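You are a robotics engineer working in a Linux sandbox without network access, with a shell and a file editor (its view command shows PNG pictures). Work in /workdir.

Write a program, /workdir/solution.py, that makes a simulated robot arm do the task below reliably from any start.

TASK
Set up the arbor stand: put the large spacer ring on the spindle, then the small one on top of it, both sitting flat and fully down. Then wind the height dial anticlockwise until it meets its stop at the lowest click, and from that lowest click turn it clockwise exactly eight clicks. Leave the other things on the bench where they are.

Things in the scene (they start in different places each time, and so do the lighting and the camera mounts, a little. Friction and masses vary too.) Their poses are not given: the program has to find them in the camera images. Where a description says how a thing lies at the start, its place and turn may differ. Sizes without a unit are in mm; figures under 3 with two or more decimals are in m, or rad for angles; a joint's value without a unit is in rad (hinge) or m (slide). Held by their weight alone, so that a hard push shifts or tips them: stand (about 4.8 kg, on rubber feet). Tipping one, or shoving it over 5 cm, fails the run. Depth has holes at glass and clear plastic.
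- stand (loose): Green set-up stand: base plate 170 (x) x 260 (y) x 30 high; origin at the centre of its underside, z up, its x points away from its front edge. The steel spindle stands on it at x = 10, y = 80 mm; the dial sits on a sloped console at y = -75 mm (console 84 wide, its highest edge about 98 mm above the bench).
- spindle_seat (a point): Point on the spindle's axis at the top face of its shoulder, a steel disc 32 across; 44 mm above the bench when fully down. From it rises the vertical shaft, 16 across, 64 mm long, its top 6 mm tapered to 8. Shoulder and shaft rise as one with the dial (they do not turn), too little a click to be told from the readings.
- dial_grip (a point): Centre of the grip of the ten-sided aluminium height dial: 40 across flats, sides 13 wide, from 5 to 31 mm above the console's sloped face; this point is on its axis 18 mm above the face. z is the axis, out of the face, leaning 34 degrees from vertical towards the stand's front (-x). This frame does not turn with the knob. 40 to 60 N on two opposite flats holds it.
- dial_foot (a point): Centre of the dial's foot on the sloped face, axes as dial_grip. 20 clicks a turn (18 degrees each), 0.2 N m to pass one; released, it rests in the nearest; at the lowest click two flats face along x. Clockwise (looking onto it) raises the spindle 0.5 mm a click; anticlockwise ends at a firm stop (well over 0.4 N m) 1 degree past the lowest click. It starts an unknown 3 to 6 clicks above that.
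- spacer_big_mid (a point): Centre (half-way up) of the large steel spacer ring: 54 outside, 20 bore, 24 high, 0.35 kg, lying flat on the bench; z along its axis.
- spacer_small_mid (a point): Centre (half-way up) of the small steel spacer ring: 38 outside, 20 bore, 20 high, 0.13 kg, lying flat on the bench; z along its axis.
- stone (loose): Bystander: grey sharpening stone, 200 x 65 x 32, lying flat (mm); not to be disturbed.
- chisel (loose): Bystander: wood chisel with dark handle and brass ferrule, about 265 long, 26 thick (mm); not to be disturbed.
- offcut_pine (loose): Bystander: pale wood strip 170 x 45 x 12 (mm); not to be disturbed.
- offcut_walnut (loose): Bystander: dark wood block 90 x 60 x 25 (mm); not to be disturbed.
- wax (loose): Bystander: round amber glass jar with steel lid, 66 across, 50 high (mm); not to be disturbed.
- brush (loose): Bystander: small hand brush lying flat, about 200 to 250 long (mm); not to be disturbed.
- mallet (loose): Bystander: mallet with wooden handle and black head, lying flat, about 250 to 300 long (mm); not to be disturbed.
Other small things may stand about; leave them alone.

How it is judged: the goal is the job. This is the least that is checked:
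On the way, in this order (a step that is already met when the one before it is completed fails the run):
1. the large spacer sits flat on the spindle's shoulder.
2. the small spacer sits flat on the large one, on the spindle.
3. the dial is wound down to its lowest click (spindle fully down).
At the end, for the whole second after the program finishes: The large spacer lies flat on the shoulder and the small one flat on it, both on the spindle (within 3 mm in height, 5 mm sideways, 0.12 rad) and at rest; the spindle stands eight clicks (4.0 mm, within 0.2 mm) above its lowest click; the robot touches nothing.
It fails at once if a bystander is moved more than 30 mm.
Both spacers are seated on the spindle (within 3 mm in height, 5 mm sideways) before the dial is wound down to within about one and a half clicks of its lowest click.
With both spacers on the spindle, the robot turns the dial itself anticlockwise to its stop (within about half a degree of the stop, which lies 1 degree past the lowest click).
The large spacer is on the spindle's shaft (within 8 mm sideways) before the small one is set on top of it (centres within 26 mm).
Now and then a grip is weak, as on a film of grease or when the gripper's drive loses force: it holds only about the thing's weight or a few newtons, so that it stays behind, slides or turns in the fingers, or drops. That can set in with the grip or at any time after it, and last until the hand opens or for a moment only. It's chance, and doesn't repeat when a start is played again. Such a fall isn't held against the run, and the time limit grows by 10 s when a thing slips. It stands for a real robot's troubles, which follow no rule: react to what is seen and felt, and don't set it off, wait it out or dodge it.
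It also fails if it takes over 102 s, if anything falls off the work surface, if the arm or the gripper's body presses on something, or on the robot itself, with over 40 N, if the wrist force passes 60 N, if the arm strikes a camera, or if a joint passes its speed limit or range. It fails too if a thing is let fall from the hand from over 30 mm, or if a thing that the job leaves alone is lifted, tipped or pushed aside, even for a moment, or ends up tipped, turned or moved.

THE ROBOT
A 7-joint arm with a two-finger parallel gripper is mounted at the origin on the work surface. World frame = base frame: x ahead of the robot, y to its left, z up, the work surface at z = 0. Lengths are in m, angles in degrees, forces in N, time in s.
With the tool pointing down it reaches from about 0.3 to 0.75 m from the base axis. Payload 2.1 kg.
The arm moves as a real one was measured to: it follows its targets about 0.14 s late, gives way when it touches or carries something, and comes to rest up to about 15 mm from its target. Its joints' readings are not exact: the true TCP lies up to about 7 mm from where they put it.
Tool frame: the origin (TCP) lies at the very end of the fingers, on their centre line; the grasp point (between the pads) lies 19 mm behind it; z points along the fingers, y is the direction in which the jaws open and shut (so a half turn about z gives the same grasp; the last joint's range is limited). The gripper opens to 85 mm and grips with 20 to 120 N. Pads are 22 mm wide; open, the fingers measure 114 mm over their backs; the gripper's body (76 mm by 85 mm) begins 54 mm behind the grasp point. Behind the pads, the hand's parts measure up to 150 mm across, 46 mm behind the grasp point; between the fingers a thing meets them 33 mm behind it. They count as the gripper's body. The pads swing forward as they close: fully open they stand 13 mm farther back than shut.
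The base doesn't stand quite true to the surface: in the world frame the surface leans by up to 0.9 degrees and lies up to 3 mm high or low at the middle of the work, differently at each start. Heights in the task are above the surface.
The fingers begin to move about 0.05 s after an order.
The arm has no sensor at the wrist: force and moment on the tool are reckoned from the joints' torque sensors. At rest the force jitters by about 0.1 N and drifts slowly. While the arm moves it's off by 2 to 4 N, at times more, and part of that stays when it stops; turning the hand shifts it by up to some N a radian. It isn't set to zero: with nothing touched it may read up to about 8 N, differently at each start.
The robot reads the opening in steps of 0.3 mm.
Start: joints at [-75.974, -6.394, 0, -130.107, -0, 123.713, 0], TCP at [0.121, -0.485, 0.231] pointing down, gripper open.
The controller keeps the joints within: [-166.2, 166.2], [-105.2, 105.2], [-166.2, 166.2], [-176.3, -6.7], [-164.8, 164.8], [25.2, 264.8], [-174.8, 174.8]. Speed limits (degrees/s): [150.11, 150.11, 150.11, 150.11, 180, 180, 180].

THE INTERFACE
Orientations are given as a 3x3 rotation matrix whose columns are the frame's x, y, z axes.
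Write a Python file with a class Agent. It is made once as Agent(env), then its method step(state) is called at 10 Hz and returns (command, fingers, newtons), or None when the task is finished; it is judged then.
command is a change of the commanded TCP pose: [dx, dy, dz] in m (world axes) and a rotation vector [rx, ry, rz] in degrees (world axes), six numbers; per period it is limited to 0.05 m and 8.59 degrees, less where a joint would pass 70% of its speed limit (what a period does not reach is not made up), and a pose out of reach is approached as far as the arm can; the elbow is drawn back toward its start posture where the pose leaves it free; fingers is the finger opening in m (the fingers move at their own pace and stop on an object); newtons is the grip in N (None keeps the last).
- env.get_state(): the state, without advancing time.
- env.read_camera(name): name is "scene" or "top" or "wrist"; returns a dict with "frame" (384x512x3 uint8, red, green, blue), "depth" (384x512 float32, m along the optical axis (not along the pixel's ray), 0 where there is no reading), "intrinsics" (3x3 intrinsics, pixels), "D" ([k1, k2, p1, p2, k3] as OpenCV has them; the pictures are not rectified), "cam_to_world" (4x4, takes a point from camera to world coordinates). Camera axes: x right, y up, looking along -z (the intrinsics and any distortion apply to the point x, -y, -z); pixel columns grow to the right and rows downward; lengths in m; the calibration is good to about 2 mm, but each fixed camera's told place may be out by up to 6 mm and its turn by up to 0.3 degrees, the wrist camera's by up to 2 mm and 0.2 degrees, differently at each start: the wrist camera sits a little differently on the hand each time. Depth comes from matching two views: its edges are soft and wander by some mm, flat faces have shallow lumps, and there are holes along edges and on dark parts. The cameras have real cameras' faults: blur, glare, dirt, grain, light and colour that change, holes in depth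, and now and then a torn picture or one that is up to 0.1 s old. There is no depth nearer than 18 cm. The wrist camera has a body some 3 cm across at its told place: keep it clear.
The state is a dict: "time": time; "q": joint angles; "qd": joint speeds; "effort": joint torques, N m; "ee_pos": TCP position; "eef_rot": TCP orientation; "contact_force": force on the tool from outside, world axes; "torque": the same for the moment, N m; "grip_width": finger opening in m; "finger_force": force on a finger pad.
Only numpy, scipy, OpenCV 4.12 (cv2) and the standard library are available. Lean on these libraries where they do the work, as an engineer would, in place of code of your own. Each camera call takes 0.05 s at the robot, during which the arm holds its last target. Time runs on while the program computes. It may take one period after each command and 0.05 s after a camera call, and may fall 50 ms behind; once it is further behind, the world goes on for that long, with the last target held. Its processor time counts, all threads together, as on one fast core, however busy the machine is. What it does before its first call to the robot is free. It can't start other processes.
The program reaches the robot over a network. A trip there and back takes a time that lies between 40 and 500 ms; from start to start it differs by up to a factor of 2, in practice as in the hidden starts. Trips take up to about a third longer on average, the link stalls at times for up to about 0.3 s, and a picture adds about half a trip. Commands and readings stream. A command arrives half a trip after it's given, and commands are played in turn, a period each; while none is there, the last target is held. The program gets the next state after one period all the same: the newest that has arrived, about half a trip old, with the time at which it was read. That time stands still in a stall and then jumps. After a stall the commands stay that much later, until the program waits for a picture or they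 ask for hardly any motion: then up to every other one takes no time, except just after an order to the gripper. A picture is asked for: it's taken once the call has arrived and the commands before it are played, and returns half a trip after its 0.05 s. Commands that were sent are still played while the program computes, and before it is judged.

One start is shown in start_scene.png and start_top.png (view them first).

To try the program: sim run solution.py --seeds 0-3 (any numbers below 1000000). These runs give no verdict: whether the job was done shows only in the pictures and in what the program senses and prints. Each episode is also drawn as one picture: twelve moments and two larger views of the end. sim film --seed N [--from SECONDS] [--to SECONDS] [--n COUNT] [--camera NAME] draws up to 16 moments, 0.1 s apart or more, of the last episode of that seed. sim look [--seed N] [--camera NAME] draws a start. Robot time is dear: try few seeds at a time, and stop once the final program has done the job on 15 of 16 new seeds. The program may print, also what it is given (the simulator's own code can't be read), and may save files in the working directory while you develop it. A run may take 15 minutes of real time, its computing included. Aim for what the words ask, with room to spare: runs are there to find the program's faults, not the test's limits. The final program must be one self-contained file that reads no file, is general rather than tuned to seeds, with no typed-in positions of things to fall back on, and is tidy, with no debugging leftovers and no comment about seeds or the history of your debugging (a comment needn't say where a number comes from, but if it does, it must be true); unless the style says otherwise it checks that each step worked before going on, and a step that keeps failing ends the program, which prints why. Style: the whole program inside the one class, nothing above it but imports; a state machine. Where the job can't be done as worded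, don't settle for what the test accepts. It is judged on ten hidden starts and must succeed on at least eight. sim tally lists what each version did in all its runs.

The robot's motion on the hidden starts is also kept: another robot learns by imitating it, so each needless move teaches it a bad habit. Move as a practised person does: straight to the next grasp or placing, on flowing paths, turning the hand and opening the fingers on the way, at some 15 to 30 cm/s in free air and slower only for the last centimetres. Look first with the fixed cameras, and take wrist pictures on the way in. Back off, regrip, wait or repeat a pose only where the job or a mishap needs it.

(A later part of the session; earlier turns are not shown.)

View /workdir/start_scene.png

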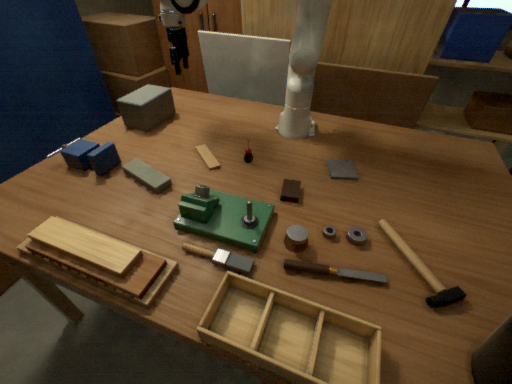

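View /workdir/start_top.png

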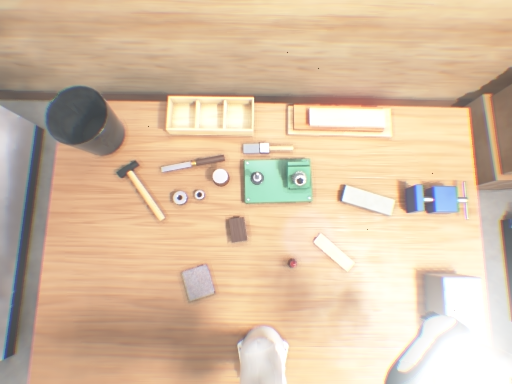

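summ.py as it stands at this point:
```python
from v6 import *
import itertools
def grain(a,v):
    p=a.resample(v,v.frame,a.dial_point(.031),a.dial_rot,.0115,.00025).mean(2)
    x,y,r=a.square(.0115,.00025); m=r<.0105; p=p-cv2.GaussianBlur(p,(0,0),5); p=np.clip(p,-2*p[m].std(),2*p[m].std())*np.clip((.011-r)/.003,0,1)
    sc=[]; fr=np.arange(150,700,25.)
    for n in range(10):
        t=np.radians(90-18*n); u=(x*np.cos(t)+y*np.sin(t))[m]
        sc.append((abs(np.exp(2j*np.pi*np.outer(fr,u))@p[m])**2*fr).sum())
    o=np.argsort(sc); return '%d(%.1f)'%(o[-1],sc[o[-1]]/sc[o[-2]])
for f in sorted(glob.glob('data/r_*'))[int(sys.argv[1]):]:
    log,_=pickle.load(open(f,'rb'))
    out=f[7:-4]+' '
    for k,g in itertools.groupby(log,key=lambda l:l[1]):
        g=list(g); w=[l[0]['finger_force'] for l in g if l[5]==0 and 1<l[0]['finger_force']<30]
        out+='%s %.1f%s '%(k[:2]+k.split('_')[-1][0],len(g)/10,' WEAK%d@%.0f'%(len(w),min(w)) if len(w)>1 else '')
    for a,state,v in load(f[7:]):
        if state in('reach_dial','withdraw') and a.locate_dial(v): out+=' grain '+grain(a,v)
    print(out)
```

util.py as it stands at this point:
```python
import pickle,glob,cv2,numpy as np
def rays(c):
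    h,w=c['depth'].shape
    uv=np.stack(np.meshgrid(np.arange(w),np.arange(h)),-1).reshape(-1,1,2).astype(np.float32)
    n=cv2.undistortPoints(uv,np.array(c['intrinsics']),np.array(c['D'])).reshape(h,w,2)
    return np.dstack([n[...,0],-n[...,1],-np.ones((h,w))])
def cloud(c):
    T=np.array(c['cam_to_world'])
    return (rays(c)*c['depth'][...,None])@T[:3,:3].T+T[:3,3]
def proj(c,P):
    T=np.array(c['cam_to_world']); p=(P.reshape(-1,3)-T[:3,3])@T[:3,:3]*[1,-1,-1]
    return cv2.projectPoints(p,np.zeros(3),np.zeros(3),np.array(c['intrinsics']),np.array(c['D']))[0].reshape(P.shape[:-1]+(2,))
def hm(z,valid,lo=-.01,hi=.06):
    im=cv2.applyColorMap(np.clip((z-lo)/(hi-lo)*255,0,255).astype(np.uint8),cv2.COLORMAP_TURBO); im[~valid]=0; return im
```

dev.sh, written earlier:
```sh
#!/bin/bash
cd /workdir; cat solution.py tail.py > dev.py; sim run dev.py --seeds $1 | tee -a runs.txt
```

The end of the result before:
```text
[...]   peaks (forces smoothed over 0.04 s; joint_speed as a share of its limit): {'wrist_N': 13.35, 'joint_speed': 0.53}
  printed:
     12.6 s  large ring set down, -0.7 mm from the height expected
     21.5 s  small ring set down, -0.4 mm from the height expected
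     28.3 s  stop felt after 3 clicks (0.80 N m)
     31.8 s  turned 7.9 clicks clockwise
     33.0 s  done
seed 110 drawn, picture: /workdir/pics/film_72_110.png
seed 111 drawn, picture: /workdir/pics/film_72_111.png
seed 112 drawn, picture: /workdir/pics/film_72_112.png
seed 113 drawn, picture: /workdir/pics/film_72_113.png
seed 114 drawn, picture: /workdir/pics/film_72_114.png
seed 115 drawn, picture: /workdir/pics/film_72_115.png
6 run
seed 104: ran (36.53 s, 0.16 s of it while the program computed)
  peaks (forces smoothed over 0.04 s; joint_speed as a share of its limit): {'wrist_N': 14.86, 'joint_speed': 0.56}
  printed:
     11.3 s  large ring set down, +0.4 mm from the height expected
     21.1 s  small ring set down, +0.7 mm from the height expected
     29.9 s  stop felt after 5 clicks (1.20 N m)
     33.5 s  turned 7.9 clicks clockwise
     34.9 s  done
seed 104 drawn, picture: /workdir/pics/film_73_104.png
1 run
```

```bash
cd /workdir && cat > endcheck.py <<'EOF'
import cv2, numpy as np, glob
tiles=[];tops=[]
for s in range(100,116):
    f=sorted(glob.glob(f'pics/film_*_{s}.png'))[0]
    im=cv2.imread(f); w=im[675:1125,:600]; g=cv2.cvtColor(w,cv2.COLOR_BGR2GRAY).astype(np.float32)
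    # cap: dark disc inside a bright ring
    y,x=np.mgrid[-40:41,-40:41]; r=np.hypot(x,y)
    k=((r>29)&(r<38))/((r>29)&(r<38)).sum()-(r<22)/(r<22).sum()
    sc=cv2.filter2D(g,-1,k.astype(np.float32))[235:305,290:365]; j,i=np.unravel_index(sc.argmax(),sc.shape); cy,cx=j+235,i+290
    p=(g-cv2.GaussianBlur(g,(0,0),2.5))[cy-40:cy+41,cx-40:cx+41]*np.clip((20-r)/6,0,1)
    A=np.arange(0,180,2.); fr=np.arange(.08,.36,.015); m=r<20
    e=[(abs(np.exp(2j*np.pi*np.outer(fr,(x*np.cos(t)+y*np.sin(t))[m]))@p[m])**2*fr).sum() for t in np.radians(A)]
    grain=A[np.argmax(e)]
    b=cv2.GaussianBlur(g,(0,0),1.2); dx,dy=cv2.Sobel(b,-1,1,0),cv2.Sobel(b,-1,0,1)
    Y,X=np.mgrid[:450,:600]; R=np.hypot(X-cx,Y-cy+20); B,G,Rd=cv2.split(w.astype(float))
    green=cv2.erode((G>1.08*Rd).astype(np.uint8),np.ones((5,5)))>0
    m=green&(R>60)&(R<125); z=(dx+1j*dy)[m]; edge=np.degrees(np.angle((z**4/np.maximum(abs(z),1)**2.5).sum()))/4
    print(s,'grain-console (mod 90): %3.0f'%((grain-edge)%90),' contrast %.1f'%(max(e)/np.median(e)))
    t=cv2.resize(w,(400,300),interpolation=cv2.INTER_AREA); cv2.putText(t,str(s),(5,290),0,.7,(0,255,255),2); tiles.append(t)
    t=cv2.resize(im[450+70:450+160,900+50:900+170],(400,300),interpolation=cv2.INTER_CUBIC); cv2.putText(t,str(s),(5,290),0,.7,(0,255,255),2); tops.append(t)
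for n,T in(('ends',tiles),('ends2',tops)): cv2.imwrite(f'pics/{n}.png',np.vstack([np.hstack(T[i:i+4]) for i in range(0,16,4)]))
EOF
python3 endcheck.py; sim tally | tail -3
```

```text
100 grain-console (mod 90):  49  contrast 45.4
101 grain-console (mod 90):  57  contrast 118.1
102 grain-console (mod 90):  60  contrast 5.2
103 grain-console (mod 90):  57  contrast 52.7
104 grain-console (mod 90):  54  contrast 1042.7
105 grain-console (mod 90):  57  contrast 5.7
106 grain-console (mod 90):  52  contrast 16.5
107 grain-console (mod 90):  58  contrast 198.4
108 grain-console (mod 90):  54  contrast 11.2
109 grain-console (mod 90):  58  contrast 347.1
110 grain-console (mod 90):  59  contrast 86.4
111 grain-console (mod 90):  58  contrast 753.0
112 grain-console (mod 90):  55  contrast 22.5
113 grain-console (mod 90):   6  contrast 1360.4
114 grain-console (mod 90):  56  contrast 2.7
115 grain-console (mod 90):  54  contrast 21.1
version 9, dev.py: 5 runs, on seeds 16,23-26; peak wrist force 36 N, highest fall 113 mm, largest shift of a thing to be left alone 6 mm
version 10, dev.py: 4 runs, on seeds 27-30; peak wrist force 14 N, highest fall 66 mm, largest shift of a thing to be left alone 0 mm
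version 11, solution.py as it stands: 17 runs, on seeds 100-115; peak wrist force 18 N, highest fall 0 mm, largest shift of a thing to be left alone 0 mm
```

View /workdir/pics/film_72_113.png

View /workdir/pics/ends.png

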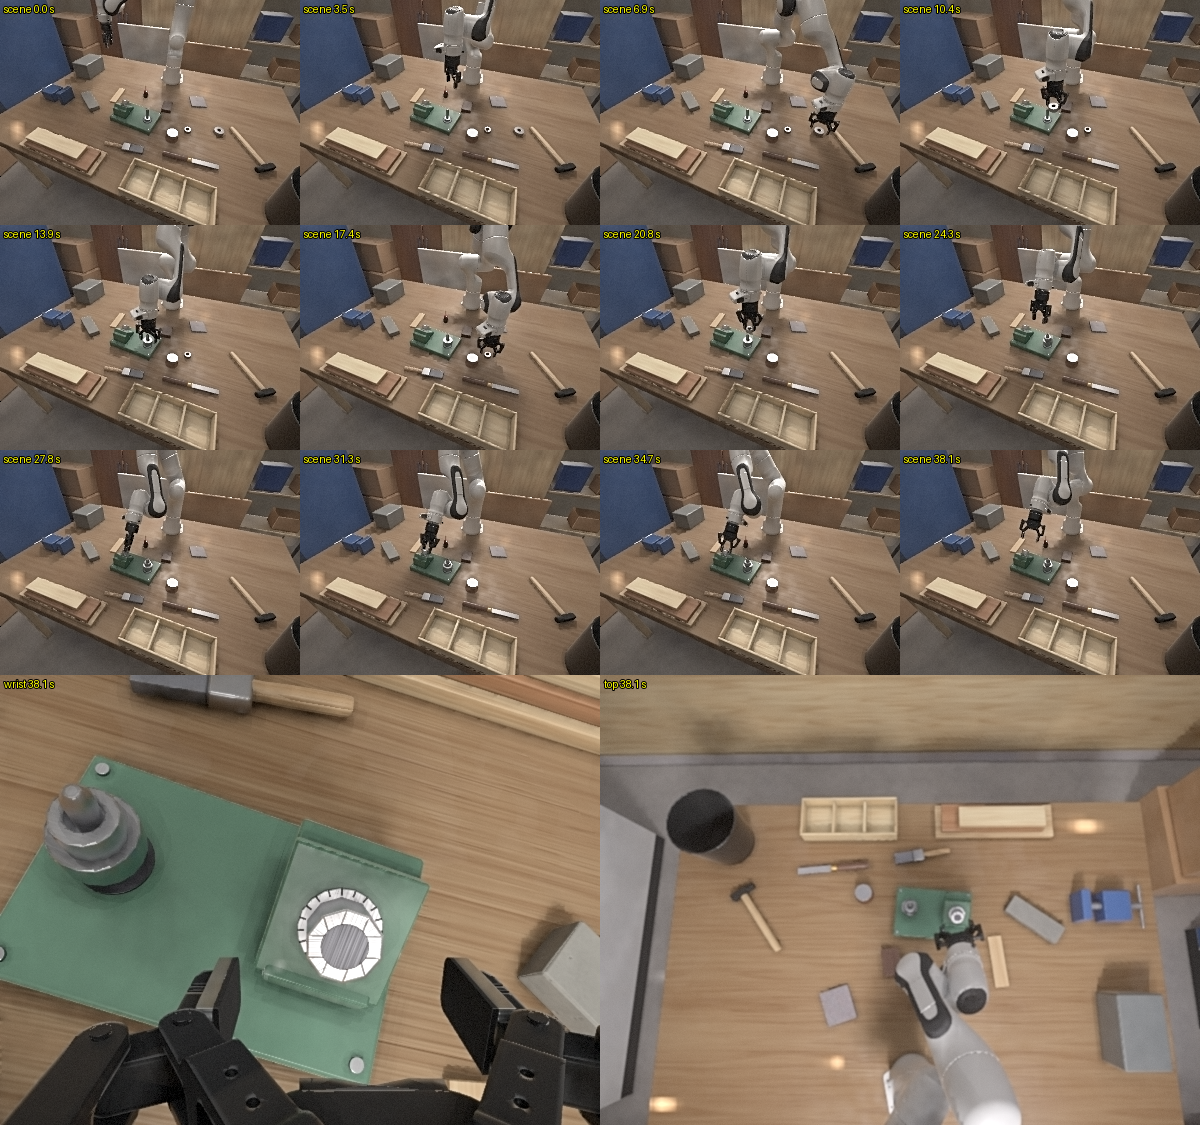

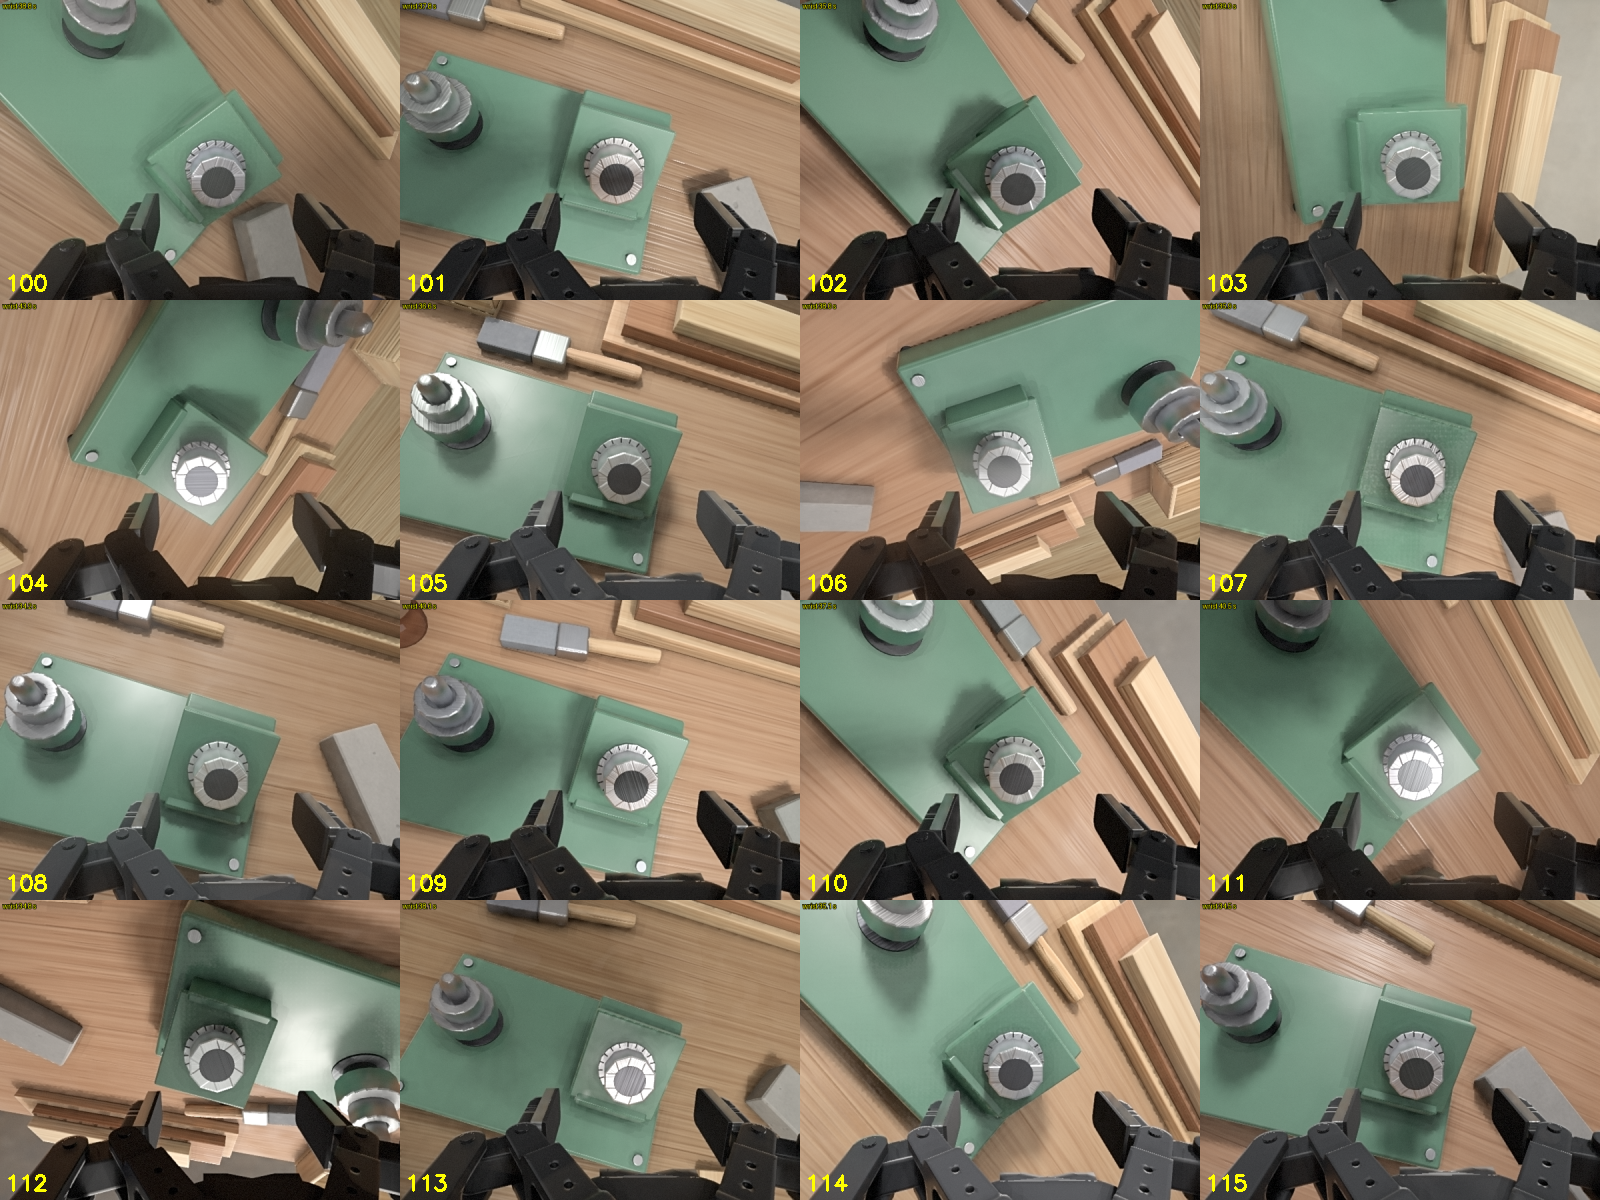

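```bash
cd /workdir && python3 - <<'EOF'
import cv2,numpy as np,glob
T=[]
for s,(cx,cy) in ((107,(326,945)),(109,(350,945)),(101,(324,945)),(113,(345,946))):
    im=cv2.imread(sorted(glob.glob(f'pics/film_*_{s}.png'))[0])
    t=cv2.resize(im[cy-60:cy+60,cx-60:cx+60],None,fx=3.4,fy=3.4,interpolation=cv2.INTER_CUBIC); cv2.putText(t,str(s),(5,25),0,.8,(0,255,255),2); T.append(t)
    g=cv2.cvtColor(im,cv2.COLOR_BGR2GRAY).astype(np.float32); y,x=np.mgrid[-40:41,-40:41]; r=np.hypot(x,y)
    p=(g-cv2.GaussianBlur(g,(0,0),2.5))[cy-40:cy+41,cx-40:cx+41]*np.clip((16-r)/6,0,1); m=r<16
    A=np.arange(0,180,2.); fr=np.arange(.08,.36,.015)
    e=[(abs(np.exp(2j*np.pi*np.outer(fr,(x*np.cos(t)+y*np.sin(t))[m]))@p[m])**2*fr).sum() for t in np.radians(A)]
    print(s,A[np.argmax(e)])
cv2.imwrite('pics/caps.png',np.hstack(T))
EOF
sim film --seed 113 --from 26 --to 37 --n 16 --camera wrist
```

View /workdir/pics/caps.png

```text
107 160.0
109 162.0
101 160.0
113 22.0
picture: /workdir/pics/part_3_113.png
```

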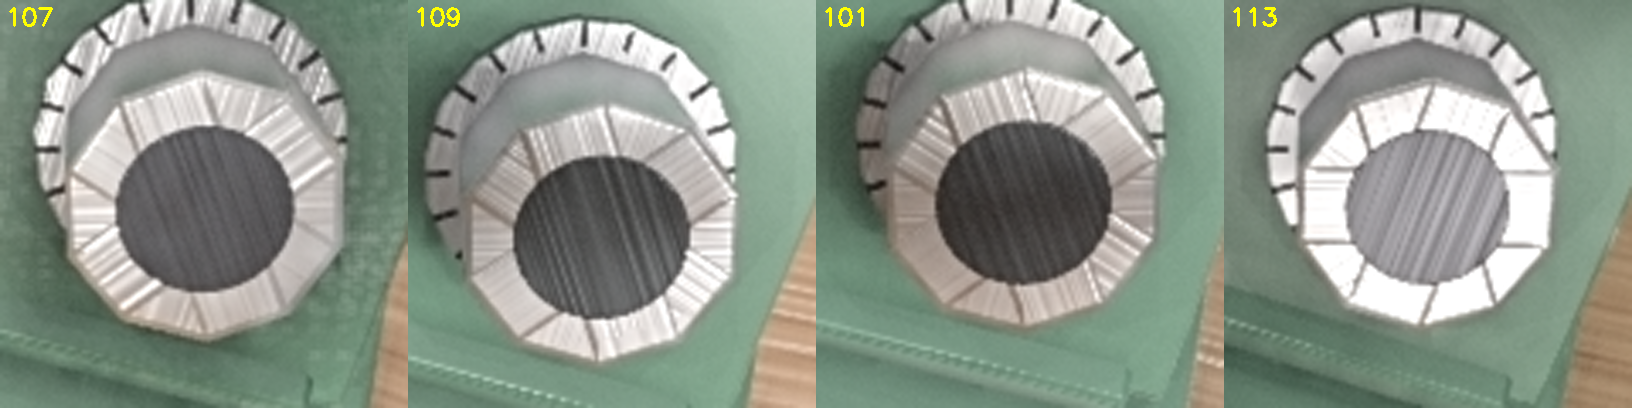

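```bash
cd /workdir && ./dev.sh 113; cat lg.py; python3 summ.py -1
```

View /workdir/pics/part_3_113.png

```text
seed 113: ran (38.02 s, 0.62 s of it while the program computed)
  peaks (forces smoothed over 0.04 s; joint_speed as a share of its limit): {'wrist_N': 18.92, 'joint_speed': 0.66}
  printed:
     13.4 s  large ring set down, +0.6 mm from the height expected
     22.4 s  small ring set down, +0.7 mm from the height expected
     30.8 s  stop felt after 3 clicks (0.79 N m)
     34.6 s  turned 7.9 clicks clockwise
     36.3 s  done (the last picture of the dial was unclear)
    data/r_30476_7059.pkl
seed 113 drawn, picture: /workdir/pics/film_74_113.png
1 run
from util import *
import sys
from scipy.spatial.transform import Rotation as Rot
np.set_printoptions(precision=1,suppress=True,linewidth=220,formatter={'float':lambda x:'%5.1f'%x})
log,pics=pickle.load(open(glob.glob('data/r_*%s*'%sys.argv[1])[0],'rb'))
t0,t1=float(sys.argv[2]),float(sys.argv[3]); k=int(sys.argv[4]) if len(sys.argv)>4 else 1
for st,name,p,R,trim,op,rs,sp in log[::k]:
    if t0<=st['time']<=t1:
      if 'dial' in name or 'wind' in name or 'withdraw' in name:
        print('%.2f %-9s'%(st['time'],name[:9]),(st['ee_pos']-p)*1000,'F',st['contact_force'],'spin %.1f %.1f tz %.2f e7 %.2f'%(rs,sp,-st['torque']@st['eef_rot'][:,2],st['effort'][6]),'q',st['q'][4:],'w %.1f f %.0f'%(st['grip_width']*1000,st['finger_force']))
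      else:
        print('%.2f %-9s'%(st['time'],name[:9]),p*1000,(st['ee_pos']-p)*1000,'trim',trim[:3]*1000,Rot.from_matrix(st['eef_rot']@R.T).as_rotvec(degrees=True),'F',st['contact_force'],'w %.1f f %.0f'%(st['grip_width']*1000,st['finger_force']))
ims=[c['frame'][...,::-1] for n,_,_,c,_ in pics if n=='wrist'][1:13]
while len(ims)%3: ims.append(ims[0]*0)
cv2.imwrite('pics/w.png',np.vstack([np.hstack(ims[i:i+3]) for i in range(0,len(ims),3)]))
30476_7059 rer 4.5 grr 1.8 car 2.5 thr 3.3 rer 2.1 grr 1.6 car 1.9 thr 2.6 red 2.3 grd 3.1 wid 2.4 wiu 4.2 wiw 1.4  grain 5(16.7) grain 0(63.0)
```

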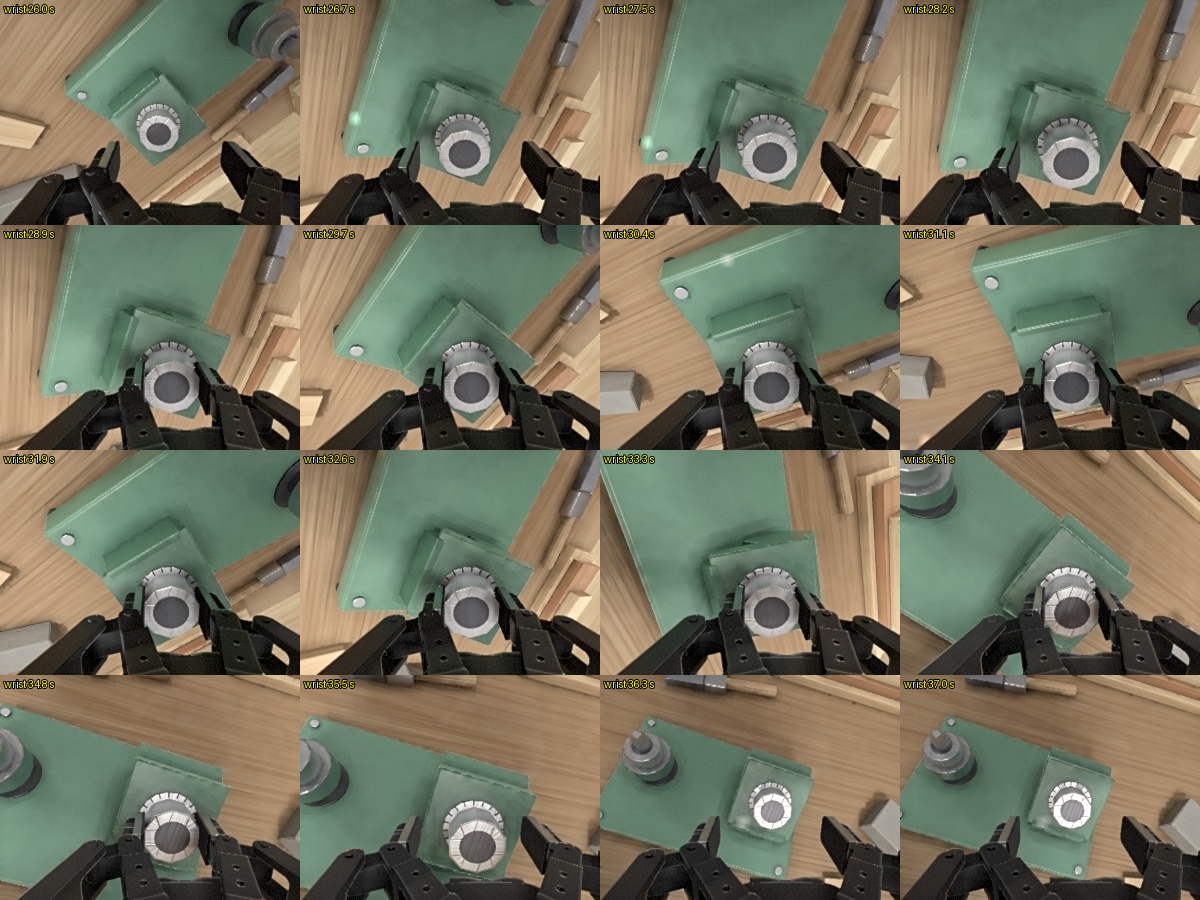

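```bash
cd /workdir && python3 lg.py 7059 27.5 32 | cut -c1-200; ls data/r_* | wc -l
```

```text
27.58 grip_dial [ -2.8   1.5   4.6] F [ -4.1   1.3  -0.5] spin -72.0 -70.1 tz -0.68 e7 -0.51 q [ 33.1 201.2  18.9] w 75.9 f 0
27.68 grip_dial [ -2.0   2.4   2.7] F [ -3.3   1.6  -1.0] spin -72.0 -70.3 tz -0.69 e7 -0.46 q [ 33.3 201.5  18.9] w 75.9 f 0
27.77 grip_dial [ -1.5   3.3   1.7] F [ -4.5   1.3  -0.9] spin -72.0 -70.5 tz -0.67 e7 -0.51 q [ 33.4 201.7  18.9] w 75.9 f 0
27.88 grip_dial [ -1.4   3.6   1.3] F [ -4.0   1.1  -1.0] spin -72.0 -70.7 tz -0.57 e7 -0.35 q [ 33.6 201.9  18.9] w 75.9 f 0
27.98 grip_dial [ -1.5   3.1   1.4] F [ -4.0   1.4  -1.2] spin -72.0 -70.8 tz -0.72 e7 -0.55 q [ 33.7 202.0  18.9] w 75.6 f 0
28.08 grip_dial [ -1.5   2.8   1.5] F [ -3.5   1.4  -2.0] spin -72.0 -70.9 tz -0.69 e7 -0.50 q [ 33.8 202.0  18.9] w 62.2 f 0
28.18 grip_dial [ -1.4   2.6   1.5] F [ -3.5   1.3  -2.0] spin -72.0 -70.9 tz -0.66 e7 -0.53 q [ 33.8 202.0  18.9] w 48.4 f 0
28.28 grip_dial [ -1.7   2.4   1.7] F [ -9.3   2.0   3.5] spin -72.0 -71.0 tz -0.39 e7 -0.29 q [ 34.0 202.2  18.9] w 38.6 f 59
28.38 wind_down [ -1.8   2.4   1.7] F [ -8.7   2.2   3.1] spin -71.3 -71.0 tz -0.51 e7 -0.41 q [ 34.0 202.3  18.9] w 38.6 f 59
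28.48 wind_down [ -1.8   2.4   1.7] F [ -8.7   2.4   3.2] spin -69.2 -71.0 tz -0.55 e7 -0.42 q [ 34.0 202.3  18.9] w 38.6 f 59
28.58 wind_down [ -1.8   2.4   1.7] F [ -8.6   2.3   3.3] spin -65.8 -71.0 tz -0.51 e7 -0.51 q [ 34.0 202.3  18.9] w 38.6 f 59
28.68 wind_down [ -1.7   2.4   1.7] F [ -8.8   1.9   3.3] spin -61.2 -71.0 tz -0.54 e7 -0.95 q [ 34.0 202.3  18.9] w 38.6 f 59
28.78 wind_down [ -1.8   2.4   1.7] F [ -9.7   1.5   2.5] spin -56.4 -70.5 tz -0.66 e7 -1.12 q [ 34.0 202.3  18.4] w 38.6 f 59
28.88 wind_down [ -1.8   2.4   1.6] F [-14.0   2.3   7.8] spin -51.6 -68.8 tz -0.61 e7 -1.05 q [ 34.0 202.3  16.7] w 38.6 f 60
28.98 wind_down [ -1.9   2.4   1.4] F [-15.5   3.0  12.0] spin -46.8 -65.7 tz -0.62 e7 -0.99 q [ 33.3 202.5  14.2] w 38.6 f 61
29.08 wind_down [ -2.2   2.2   1.1] F [-17.3   3.3  12.8] spin -42.0 -61.5 tz -0.69 e7 -1.07 q [ 31.9 202.6  11.3] w 38.6 f 61
29.08 wind_down [ -2.2   2.2   1.1] F [-17.3   3.3  12.8] spin -37.2 -61.5 tz -0.69 e7 -1.07 q [ 31.9 202.6  11.3] w 38.6 f 61
29.28 wind_down [ -2.7   1.9   0.8] F [-15.9   4.1   9.9] spin -32.4 -52.5 tz -1.24 e7 -1.49 q [ 29.1 202.6   5.2] w 38.6 f 60
29.38 wind_down [ -2.8   1.8   0.8] F [-15.8   2.5   8.5] spin -27.6 -50.1 tz -1.11 e7 -1.61 q [ 28.4 202.6   3.6] w 38.6 f 60
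29.48 wind_down [ -3.0   1.7   0.6] F [-16.2   2.3   9.4] spin -22.8 -46.7 tz -1.03 e7 -1.46 q [ 27.5 202.6   1.1] w 38.6 f 60
29.58 wind_down [ -3.2   1.4   0.5] F [-16.3   3.0   8.9] spin -18.2 -42.4 tz -1.20 e7 -1.61 q [ 26.4 202.6  -2.1] w 38.6 f 60
29.68 wind_down [ -3.4   1.2   0.3] F [-15.9   3.1   9.6] spin -14.8 -38.1 tz -1.14 e7 -1.50 q [ 25.3 202.5  -5.5] w 38.6 f 60
29.78 wind_down [ -3.6   1.0   0.2] F [-17.5   3.3   7.8] spin -12.7 -33.1 tz -1.91 e7 -2.24 q [ 24.2 202.4  -9.4] w 38.6 f 60
29.88 wind_down [ -3.8   0.7   0.1] F [-16.1   3.4   8.0] spin -12.0 -28.5 tz -1.66 e7 -1.99 q [ 23.3 202.3 -13.0] w 38.6 f 60
29.98 wind_down [ -4.0   0.3  -0.0] F [-16.5   2.7   7.4] spin -12.0 -23.8 tz -1.62 e7 -1.94 q [ 22.5 202.2 -16.9] w 38.6 f 60
30.08 wind_down [ -4.1   0.1  -0.1] F [-15.6   3.5   7.6] spin -12.0 -19.5 tz -1.58 e7 -1.87 q [ 22.0 202.0 -20.6] w 38.6 f 60
30.18 wind_down [ -4.3  -0.1  -0.1] F [-15.3   1.5   5.2] spin -12.0 -16.6 tz -1.96 e7 -2.30 q [ 22.0 202.0 -23.5] w 38.6 f 60
30.28 wind_down [ -4.3  -0.2  -0.1] F [-15.3   1.5   6.0] spin -12.0 -14.7 tz -1.90 e7 -2.27 q [ 22.0 202.0 -25.3] w 38.6 f 60
30.38 wind_down [ -4.3  -0.3  -0.2] F [-14.5  -0.4   5.3] spin -11.3 -13.7 tz -1.65 e7 -2.00 q [ 22.0 202.0 -26.3] w 38.6 f 60
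30.48 wind_down [ -4.5  -0.4  -0.2] F [-12.4   0.2   5.0] spin -10.6 -13.1 tz -1.87 e7 -2.28 q [ 22.1 202.0 -27.0] w 38.6 f 60
30.58 wind_down [ -4.5  -0.4  -0.1] F [ -8.3  -0.1  -0.3] spin -9.9 -12.8 tz -1.85 e7 -2.30 q [ 22.7 202.0 -27.8] w 38.6 f 60
30.68 wind_down [ -4.5  -0.4  -0.1] F [ -8.0  -0.0  -1.8] spin -9.2 -12.6 tz -2.04 e7 -2.48 q [ 23.5 201.9 -28.5] w 38.6 f 60
30.78 wind_up   [ -4.5  -0.5  -0.1] F [ -7.9   0.1  -2.4] spin -9.5 -12.2 tz -2.20 e7 -2.57 q [ 24.2 201.8 -29.5] w 38.6 f 60
30.88 wind_up   [ -4.6  -0.5  -0.1] F [ -6.9  -0.5  -3.1] spin -11.4 -11.6 tz -2.06 e7 -2.50 q [ 24.7 201.7 -30.5] w 38.6 f 60
30.98 wind_up   [ -4.6  -0.6  -0.1] F [ -5.9  -0.5  -2.9] spin -14.9 -11.0 tz -1.71 e7 -2.16 q [ 25.2 201.7 -31.5] w 38.6 f 60
31.08 wind_up   [ -4.6  -0.7  -0.0] F [ -5.5  -0.5  -3.2] spin -19.6 -10.2 tz -1.70 e7 -2.01 q [ 25.7 201.6 -32.7] w 38.6 f 60
31.18 wind_up   [ -4.6  -0.7  -0.0] F [ -6.0  -0.9  -4.1] spin -24.5 -9.9 tz -1.90 e7 -2.29 q [ 26.3 201.6 -33.4] w 38.6 f 60
31.28 wind_up   [ -4.6  -0.6  -0.1] F [ -6.5  -1.4  -3.3] spin -29.3 -10.6 tz -1.93 e7 -2.10 q [ 27.5 201.6 -33.6] w 38.6 f 61
31.38 wind_up   [ -4.6  -0.5  -0.1] F [ -5.9   0.2  -2.4] spin -34.2 -12.2 tz -1.82 e7 -1.38 q [ 29.3 201.6 -33.6] w 38.6 f 61
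31.48 wind_up   [ -4.6  -0.3  -0.0] F [ -5.2  -0.7  -2.4] spin -39.0 -15.2 tz -1.52 e7 -1.12 q [ 31.5 201.6 -32.7] w 38.6 f 61
31.57 wind_up   [ -4.5  -0.1  -0.0] F [ -6.1  -1.4  -1.8] spin -43.9 -18.7 tz -1.39 e7 -1.01 q [ 33.5 201.6 -31.0] w 38.6 f 61
31.68 wind_up   [ -4.4   0.1   0.1] F [ -4.8  -0.1  -1.6] spin -48.8 -23.0 tz -1.12 e7 -0.78 q [ 35.5 201.6 -28.8] w 38.6 f 61
31.78 wind_up   [ -4.2   0.5   0.2] F [ -5.5  -0.2  -1.7] spin -53.6 -28.1 tz -1.38 e7 -1.04 q [ 37.6 201.9 -25.8] w 38.6 f 61
31.88 wind_up   [ -4.0   0.8   0.3] F [ -6.3  -0.2  -2.1] spin -58.5 -33.1 tz -1.51 e7 -1.20 q [ 39.3 202.3 -22.7] w 38.6 f 61
31.98 wind_up   [ -3.8   1.0   0.4] F [ -5.8  -0.3  -0.8] spin -63.3 -37.8 tz -0.98 e7 -0.65 q [ 40.9 202.7 -19.8] w 38.6 f 61
40
```

```bash
cd /workdir && cat > st.py <<'EOF'
from util import *
import itertools, matplotlib
EOF
python3 -c "import matplotlib; print(matplotlib.__version__)"; cat > st.py <<'EOF'
from util import *
import itertools
np.set_printoptions(precision=1,suppress=True,linewidth=250)
for f in sorted(glob.glob('data/r_*')):
    log,_=pickle.load(open(f,'rb'))
    if len(log[0])<8: continue
    idx=[i for i,l in enumerate(log) if l[1]=='wind_down']
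    if not idx: continue
    e=idx[-1]+1
    if log[e][1]!='wind_up': continue
    low=18+36*round((log[e][7]-2.5-18)/36)
    seg=log[e-11:e+6]
    print(f[7:-4],'q5,6: %.0f %.0f'%tuple(log[e][0]['q'][4:6]))
    print('  ref ',' '.join('%5.1f'%(l[6]-low) for l in seg))
    print('  spin',' '.join('%5.1f'%(l[7]-low) for l in seg))
    print('  tw  ',' '.join('%5.2f'%(l[0]['torque']@l[0]['eef_rot'][:,2]) for l in seg))
EOF
python3 st.py
```

```text
25636_5124 q5,6: 101 173
  ref  -21.2 -15.6 -10.0  -4.5   0.1   3.4   5.3   6.0   6.0   6.0   6.0   5.0   3.1  -0.4  -5.4 -11.2 -17.0
  spin -39.6 -33.9 -28.6 -22.8 -17.2 -11.8  -6.4  -1.7   1.6   2.7   2.9   2.9   3.0   2.9   2.7   1.9  -0.0
  tw   -0.23 -0.05 -0.07 -0.28 -0.08 -0.07 -0.31 -0.19  0.19  0.84  0.97  0.98  0.99  0.94  0.79  0.28 -0.35
26480_10054 q5,6: 108 172
  ref  -25.4 -22.2 -17.8 -13.2  -8.7  -4.1   0.3   3.5   5.4   6.0   6.0   4.9   3.0  -0.6  -5.4 -10.4 -15.3
  spin -31.0 -30.3 -29.2 -27.4 -24.6 -20.8 -16.7 -12.8  -7.8  -3.4   0.1   2.1   2.5   2.6   2.5   1.8   0.1
  tw    0.38  0.38  0.34  0.31  0.23  0.32  0.35  0.41  0.30  0.25  0.35  0.90  1.14  1.16  1.13  0.65  0.19
26481_10056 q5,6: 70 180
  ref  -23.3 -18.7 -14.0  -9.3  -4.6  -0.0   3.3   5.3   6.0   6.0   6.0   4.9   3.0  -0.6  -5.4 -10.4 -15.3
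  spin -31.2 -30.4 -28.9 -26.5 -22.4 -18.1 -13.8  -9.2  -4.5  -0.5   2.0   2.6   2.7   2.8   2.7   2.1   0.6
  tw    0.13  0.03  0.14 -0.04 -0.26 -0.02  0.01 -0.16 -0.22 -0.22  0.42  0.75  0.86  0.89  0.81  0.43 -0.24
26482_10057 q5,6: 94 168
  ref  -23.8 -19.2 -14.4  -9.6  -4.8  -0.2   3.2   5.3   6.0   6.0   6.0   4.9   3.0  -0.6  -5.4 -10.4 -15.3
  spin -30.2 -29.7 -28.6 -25.9 -22.5 -18.1 -13.3  -8.7  -4.3  -0.0   3.0   4.0   4.1   4.1   4.0   3.7   2.3
  tw    0.19  0.21  0.18  0.08 -0.05  0.08  0.23  0.15  0.01  0.11  0.37  0.92  1.02  1.01  0.91  0.72 -0.01
26485_10055 q5,6: 113 172
  ref  -24.2 -20.5 -15.6 -10.6  -5.6  -0.7   3.0   5.2   6.0   6.0   6.0   4.9   3.0  -0.6  -5.4 -10.4 -15.3
  spin -30.6 -29.9 -28.6 -26.7 -23.8 -19.7 -14.8 -10.5  -5.1  -0.8   1.9   2.8   2.9   2.9   2.9   2.3   0.9
  tw    0.18  0.14  0.15  0.03  0.05 -0.04  0.14  0.05 -0.08 -0.03  0.16  0.77  0.81  0.82  0.80  0.39 -0.15
26697_14056 q5,6: 105 169
  ref  -25.5 -20.5 -15.6 -10.6  -5.6  -0.7   3.0   5.2   6.0   6.0   6.0   4.9   3.0  -0.6  -5.4 -10.4 -15.3
  spin -48.1 -43.1 -38.0 -33.5 -28.7 -23.2 -18.1 -13.7  -8.8  -3.4   0.4   3.0   3.5   3.6   3.5   3.4   2.7
  tw    0.14  0.07  0.10  0.29  0.32  0.19  0.24  0.52  0.32  0.24  0.31  1.01  1.34  1.36  1.30  1.23  0.75
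26741_15533 q5,6: 20 177
  ref  -27.2 -23.8 -19.2 -14.4  -9.6  -4.8  -0.2   3.2   5.3   6.0   6.0   4.9   3.0  -0.6  -5.4 -10.4 -15.3
  spin -31.1 -30.8 -30.3 -28.7 -25.9 -21.9 -17.2 -13.1  -8.4  -3.6   0.1   2.2   2.7   2.7   2.7   2.0   0.7
  tw   -0.00  0.04  0.06 -0.02 -0.17 -0.14  0.06  0.16  0.04  0.12  0.12  1.01  1.28  1.29  1.27  0.82  0.02
26836_16994 q5,6: -12 199
  ref  -15.6 -12.5  -8.3  -3.7   0.5   3.6   5.4   6.0   6.0   6.0   6.0   4.9   3.0  -0.6  -5.4 -10.4 -15.3
  spin -18.1 -18.1 -18.1 -18.0 -17.4 -15.8 -13.4  -9.9  -5.7  -1.7   1.0   2.3   2.5   2.6   2.6   2.7   2.5
  tw    0.37  0.39  0.37  0.36  0.62  0.58  0.75  0.78  0.67  0.76  1.06  1.79  1.84  1.84  1.84  1.85  1.74
27034_22238 q5,6: 108 173
  ref  -23.8 -19.2 -14.4  -9.6  -4.8  -0.2   3.2   5.3   6.0   6.0   6.0   4.9   3.0  -0.6  -5.4 -10.4 -15.3
  spin -30.9 -30.1 -28.1 -24.8 -20.9 -16.5 -11.6  -6.8  -2.2   1.2   2.7   3.1   3.1   3.1   3.0   1.9  -0.0
  tw    0.92  1.01  1.08  0.95  1.10  1.08  1.09  0.98  1.00  1.13  1.65  1.86  1.93  1.93  1.83  1.15  0.72
27035_22241 q5,6: 99 173
  ref  -23.8 -19.2 -14.4  -9.6  -4.8  -0.2   3.2   5.3   6.0   6.0   6.0   4.9   3.0  -0.6  -5.4 -10.4 -15.3
  spin -30.4 -29.7 -28.0 -25.0 -21.0 -16.6 -12.2  -7.4  -2.7   1.0   2.9   3.2   3.2   3.2   3.1   2.4   0.8
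  tw   -1.18 -1.01 -1.24 -1.35 -1.31 -1.37 -1.50 -1.79 -1.78 -1.59 -0.70 -0.57 -0.57 -0.59 -0.78 -1.18 -1.64
27043_22240 q5,6: 111 172
  ref  -20.5 -15.6 -10.6  -5.6  -0.7   3.0   5.2   6.0   6.0   6.0   6.0   4.9   3.0  -0.6  -5.4 -10.4 -15.3
  spin -42.3 -36.8 -32.1 -27.6 -22.4 -17.5 -12.7  -7.7  -3.0   0.6   2.0   2.3   2.3   2.3   2.3   2.0   0.8
  tw    0.20  0.20  0.38  0.21  0.12  0.29  0.36  0.15  0.11  0.24  0.83  0.96  0.97  0.97  0.96  0.79  0.08
27213_24806 q5,6: 118 171
  ref  -25.5 -20.5 -15.6 -10.6  -5.6  -0.7   3.0   5.2   6.0   6.0   6.0   4.9   3.0  -0.6  -5.4 -10.4 -15.3
  spin -42.9 -37.8 -33.0 -28.1 -23.4 -18.0 -13.6  -8.3  -3.4   0.4   2.2   2.6   2.6   2.6   2.5   1.6  -0.2
  tw    0.18  0.19  0.35  0.10  0.05  0.24  0.24  0.09 -0.07  0.17  0.94  1.11  1.12  1.13  1.06  0.44 -0.13
27213_24809 q5,6: -23 201
  ref  -20.5 -15.6 -10.6  -5.6  -0.7   3.0   5.2   6.0   6.0   6.0   6.0   4.9   3.0  -0.6  -5.4 -10.4 -15.3
  spin -42.5 -37.8 -33.2 -28.5 -23.3 -18.3 -13.9  -8.6  -3.7   0.1   2.3   2.7   2.9   3.0   2.8   2.3   1.3
  tw    0.23  0.29  0.56  0.48  0.30  0.60  0.74  0.72  0.74  0.91  1.58  1.92  1.95  1.95  1.81  1.56  1.03
27220_24810 q5,6: 85 184
  ref  -25.5 -20.5 -15.6 -10.6  -5.6  -0.7   3.0   5.2   6.0   6.0   6.0   4.9   3.0  -0.6  -5.4 -10.4 -15.3
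  spin -43.6 -38.5 -33.6 -28.8 -23.8 -18.7 -14.0  -9.2  -4.2  -0.1   2.3   2.8   2.9   2.9   2.9   2.3   0.7
  tw    0.62  0.77  0.89  0.80  0.58  0.80  0.88  0.84  0.58  0.81  1.42  1.76  1.78  1.74  1.76  1.46  0.54
27278_24807 q5,6: 101 173
  ref    3.2   5.3   6.0   6.0   6.0   6.0   6.0   6.7   7.4   8.1   8.8   8.4   6.6   3.0  -1.8  -6.7 -11.6
  spin -14.6 -10.0  -5.2  -0.7   2.6   3.9   4.1   4.1   4.1   4.1   4.3   4.6   4.9   5.2   5.2   5.1   4.2
  tw    0.19 -0.23 -0.41 -0.51 -0.32  0.31  0.50  0.49  0.50  0.49  0.55  0.75  0.96  1.07  1.02  0.90  0.40
27385_26567 q5,6: 33 176
  ref  -23.8 -19.2 -14.4  -9.6  -4.8  -0.2   3.2   5.3   6.0   6.0   6.0   4.9   3.0  -0.6  -5.4 -10.4 -15.3
  spin -30.6 -29.8 -28.0 -24.4 -20.6 -16.2 -11.8  -6.9  -2.3   1.1   2.7   3.1   3.2   3.2   2.9   2.0   0.3
  tw    0.47  0.42  0.28  0.23  0.27  0.40  0.35  0.29  0.31  0.35  1.17  1.42  1.52  1.51  1.30  0.67  0.15
27687_29896 q5,6: 118 171
  ref   -0.5   3.1   5.3   6.0   6.0   6.0   6.0   6.0   6.7   7.4   8.1   7.7   5.9   2.3  -2.4  -7.3 -12.2
  spin -19.0 -14.3  -9.6  -4.9  -1.0   1.5   2.1   2.2   2.2   2.2   2.4   2.7   2.9   3.1   3.1   2.7   1.1
  tw   -0.36 -0.31 -0.40 -0.59 -0.51 -0.25  0.11  0.13  0.16  0.23  0.36  0.47  0.66  0.76  0.72  0.38 -0.57
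27704_29891 q5,6: 62 181
  ref   -5.3  -0.5   3.1   5.3   6.0   6.0   6.0   6.0   6.0   6.7   7.4   7.1   5.2   1.7  -3.0  -7.9 -12.7
  spin -24.2 -20.2 -15.5 -10.9  -6.1  -1.8   1.2   1.4   2.9   2.9   3.1   3.3   3.4   3.7   3.9   3.7   2.8
  tw   -0.24 -0.44 -0.16 -0.26 -0.46 -0.37 -0.44 -0.47  0.27  0.23  0.43  0.57  0.60  0.72  0.83  0.68  0.21
27712_29888 q5,6: -129 173
  ref  -20.5 -15.6 -10.6  -5.6  -0.7   3.0   5.2   6.0   6.0   6.0   6.0   4.9   3.0  -0.6  -5.4 -10.4 -15.3
  spin -30.0 -29.0 -27.5 -25.5 -21.5 -17.3 -12.8  -8.0  -3.7   0.1   1.6   1.9   2.0   2.0   1.9   1.5   0.6
  tw   -0.28 -0.28 -0.43 -0.50 -0.72 -0.36 -0.48 -0.57 -0.78 -0.57  0.29  0.45  0.44  0.50  0.37  0.20 -0.26
27760_31603 q5,6: 112 173
  ref  -20.5 -15.6 -10.6  -5.6  -0.7   3.0   5.2   6.0   6.0   6.0   6.0   4.9   3.0  -0.6  -5.4 -10.4 -15.3
  spin -30.1 -28.9 -27.0 -24.0 -20.3 -15.5 -10.8  -5.9  -1.6   1.2   2.0   2.1   2.1   2.1   2.1   1.6   0.1
  tw   -0.09 -0.07 -0.12 -0.26 -0.16 -0.05 -0.15 -0.27 -0.25  0.14  0.61  0.66  0.68  0.68  0.68  0.32 -0.38
27896_32636 q5,6: 29 184
  ref   -9.0  -4.3   0.1   3.4   5.3   6.0   6.0   6.0   6.0   6.0   6.7   6.3   4.4   0.7  -4.2  -9.2 -14.2
  spin -28.7 -27.0 -24.3 -20.7 -16.2 -12.3  -7.7  -2.9   0.4   2.2   3.0   3.3   3.4   3.4   3.5   3.6   3.1
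  tw   -0.18 -0.05 -0.22 -0.21  0.17  0.10 -0.16 -0.21  0.02  0.29  0.74  0.97  1.00  0.99  1.03  1.08  0.80
27897_632 q5,6: 107 173
  ref  -19.2 -14.4  -9.6  -4.8  -0.2   3.2   5.3   6.0   6.0   6.0   6.0   4.9   3.0  -0.6  -5.4 -10.4 -15.3
  spin -30.1 -28.3 -25.2 -21.0 -16.5 -12.1  -7.4  -2.8   0.8   3.0   3.4   3.5   3.5   3.5   3.4   2.5   0.4
  tw    0.12  0.13 -0.11 -0.22 -0.15  0.08 -0.06  0.13  0.18  0.32  0.67  0.73  0.71  0.72  0.67  0.06 -0.11
27907_717 q5,6: 112 174
  ref    3.5   5.4   6.0   6.0   6.0   6.0   6.0   6.7   7.4   8.1   8.8   8.4   6.6   3.0  -1.8  -6.7 -11.6
  spin -11.0  -7.0  -2.9   0.2   2.0   2.4   2.4   2.4   2.4   2.5   2.8   3.1   3.4   3.5   3.5   2.8   1.3
  tw    0.67  0.59  0.52  0.52  0.87  1.06  1.06  1.08  1.07  1.16  1.24  1.45  1.62  1.64  1.64  1.43  0.29
28367_7344 q5,6: 107 173
  ref  -13.6  -9.0  -4.3   0.1   3.4   5.3   6.0   6.0   6.0   6.0   6.0   5.6   3.7   0.0  -4.8  -9.8 -14.8
  spin -29.7 -28.1 -25.6 -22.0 -17.9 -13.6 -12.1 -12.1  -0.4   1.5   2.1   2.3   2.3   2.3   2.3   2.3   2.2
  tw   -0.24 -0.30 -0.48 -0.40 -0.48 -0.51 -0.59 -0.59 -0.59  0.32  0.60  0.78  0.80  0.78  0.79  0.79  0.72
28568_8353 q5,6: 69 179
  ref   -5.6  -0.7   3.0   5.2   6.0   6.0   6.0   6.0   6.0   6.7   7.4   7.1   5.2   1.7  -3.0  -7.9 -12.7
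  spin -24.6 -19.4 -14.6  -9.8  -4.9  -0.8   1.7   2.6   2.7   2.8   2.9   3.0   3.3   3.5   3.4   2.6   2.6
  tw   -0.11 -0.10  0.11 -0.02 -0.07 -0.00  0.03  0.47  0.55  0.60  0.67  0.77  0.90  1.04  0.95  0.60  0.60
28571_8354 q5,6: 32 203
  ref   -5.6  -0.7   3.0   5.2   6.0   6.0   6.0   6.0   6.0   6.7   7.4   7.1   5.2   1.7  -3.0  -7.9 -12.7
  spin -23.2 -18.0 -13.2  -8.4  -3.5   0.4   3.0   3.8   4.0   4.0   4.0   4.2   4.5   4.6   4.2   3.2   1.7
  tw   -1.21 -0.84 -0.75 -0.99 -1.25 -1.18 -0.68 -0.37 -0.27 -0.24 -0.18 -0.06 -0.02  0.10 -0.10 -0.70 -1.18
28591_8352 q5,6: 98 176
  ref  -19.2 -14.4  -9.6  -4.8  -0.2   3.2   5.3   6.0   6.0   6.0   6.0   4.9   3.0  -0.6  -5.4 -10.4 -15.3
  spin -29.6 -28.4 -26.2 -22.9 -18.7 -13.9  -9.1  -5.6  -3.4  -0.9   0.7   1.2   1.3   1.3   1.2   0.8  -0.5
  tw   -0.17 -0.12 -0.26 -0.10 -0.22 -0.33 -0.28  0.87  0.87  1.80  1.49  1.59  1.60  1.59  1.52  1.35  0.60
28603_8355 q5,6: 99 167
  ref   -4.8  -0.2   3.2   5.3   6.0   6.0   6.0   6.0   6.0   6.7   7.4   7.1   5.2   1.7  -3.0  -7.9 -12.7
  spin -24.0 -19.0 -14.4  -9.7  -4.9  -0.8   1.9   2.8   2.9   2.9   2.9   2.9   3.2   3.4   3.4   3.1   1.7
  tw   -0.22 -0.24 -0.06 -0.33 -0.40 -0.12  0.09  0.48  0.50  0.51  0.52  0.60  0.68  0.80  0.72  0.54 -0.26
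28884_13477 q5,6: 110 174
  ref  -24.0 -19.2 -14.4  -9.6  -4.8  -0.2   3.2   5.3   6.0   6.0   6.0   4.9   3.0  -0.6  -5.5 -10.4 -15.4
  spin -41.8 -37.1 -32.6 -27.9 -22.9 -18.1 -13.5  -8.7  -4.0  -0.2   2.0   2.4   2.5   2.5   2.5   1.8   0.1
  tw    0.00  0.14  0.45  0.10  0.21  0.12  0.21  0.05 -0.01  0.14  0.75  0.95  0.98  0.98  0.97  0.65 -0.01
28895_13475 q5,6: 32 205
  ref    3.3   5.3   6.0   6.0   6.0   6.0   6.0   6.7   7.4   8.1   8.8   8.4   6.6   2.9  -1.8  -6.8 -11.7
  spin -19.3 -15.1 -10.8  -6.4  -2.8  -0.4   0.7   0.9   1.0   1.0   1.1   1.4   1.7   2.0   2.1   1.9   0.9
  tw   -0.40 -0.41 -0.53 -0.72 -0.56 -0.51 -0.14 -0.02  0.05  0.10  0.16  0.37  0.55  0.76  0.81  0.60  0.01
28925_13474 q5,6: 102 175
  ref  -20.0 -15.2 -10.2  -5.3  -0.5   3.1   5.3   6.0   6.0   6.0   6.0   4.9   3.0  -0.7  -5.5 -10.4 -15.4
  spin -29.9 -28.7 -26.9 -24.0 -20.4 -15.8 -11.1  -6.2  -1.9   1.0   2.0   2.1   2.1   2.1   2.1   1.6   0.1
  tw    0.02 -0.04 -0.08 -0.11 -0.07  0.10 -0.06 -0.14 -0.08  0.13  0.70  0.76  0.79  0.79  0.77  0.44 -0.16
28947_13479 q5,6: 93 168
  ref  -25.5 -20.5 -15.6 -10.6  -5.6  -0.7   3.0   5.2   6.0   6.0   6.0   4.9   3.0  -0.6  -5.5 -10.4 -15.4
  spin -42.7 -37.6 -32.8 -27.9 -23.1 -17.8 -13.0  -7.9  -3.1   0.6   2.0   2.3   2.3   2.3   2.1   1.2  -0.6
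  tw    0.68  0.79  0.63  0.78  0.56  0.68  0.47  0.33  0.28  0.42  1.33  1.39  1.40  1.36  1.18  0.80  0.00
30476_7059 q5,6: 24 202
  ref    3.2   5.3   6.0   6.0   6.0   6.0   6.0   6.7   7.4   8.1   8.8   8.5   6.6   3.1  -1.6  -6.5 -11.3
  spin -20.1 -15.1 -10.5  -5.8  -1.5   1.4   3.3   4.3   4.9   5.2   5.4   5.8   6.4   7.0   7.8   8.1   7.4
  tw    1.14  1.91  1.66  1.62  1.58  1.96  1.90  1.65  1.87  1.85  2.04  2.20  2.06  1.71  1.70  1.90  1.93
Traceback (most recent call last):
  File "<string>", line 1, in <module>
    import matplotlib; print(matplotlib.__version__)
    ^^^^^^^^^^^^^^^^^
ModuleNotFoundError: No module named 'matplotlib'
```

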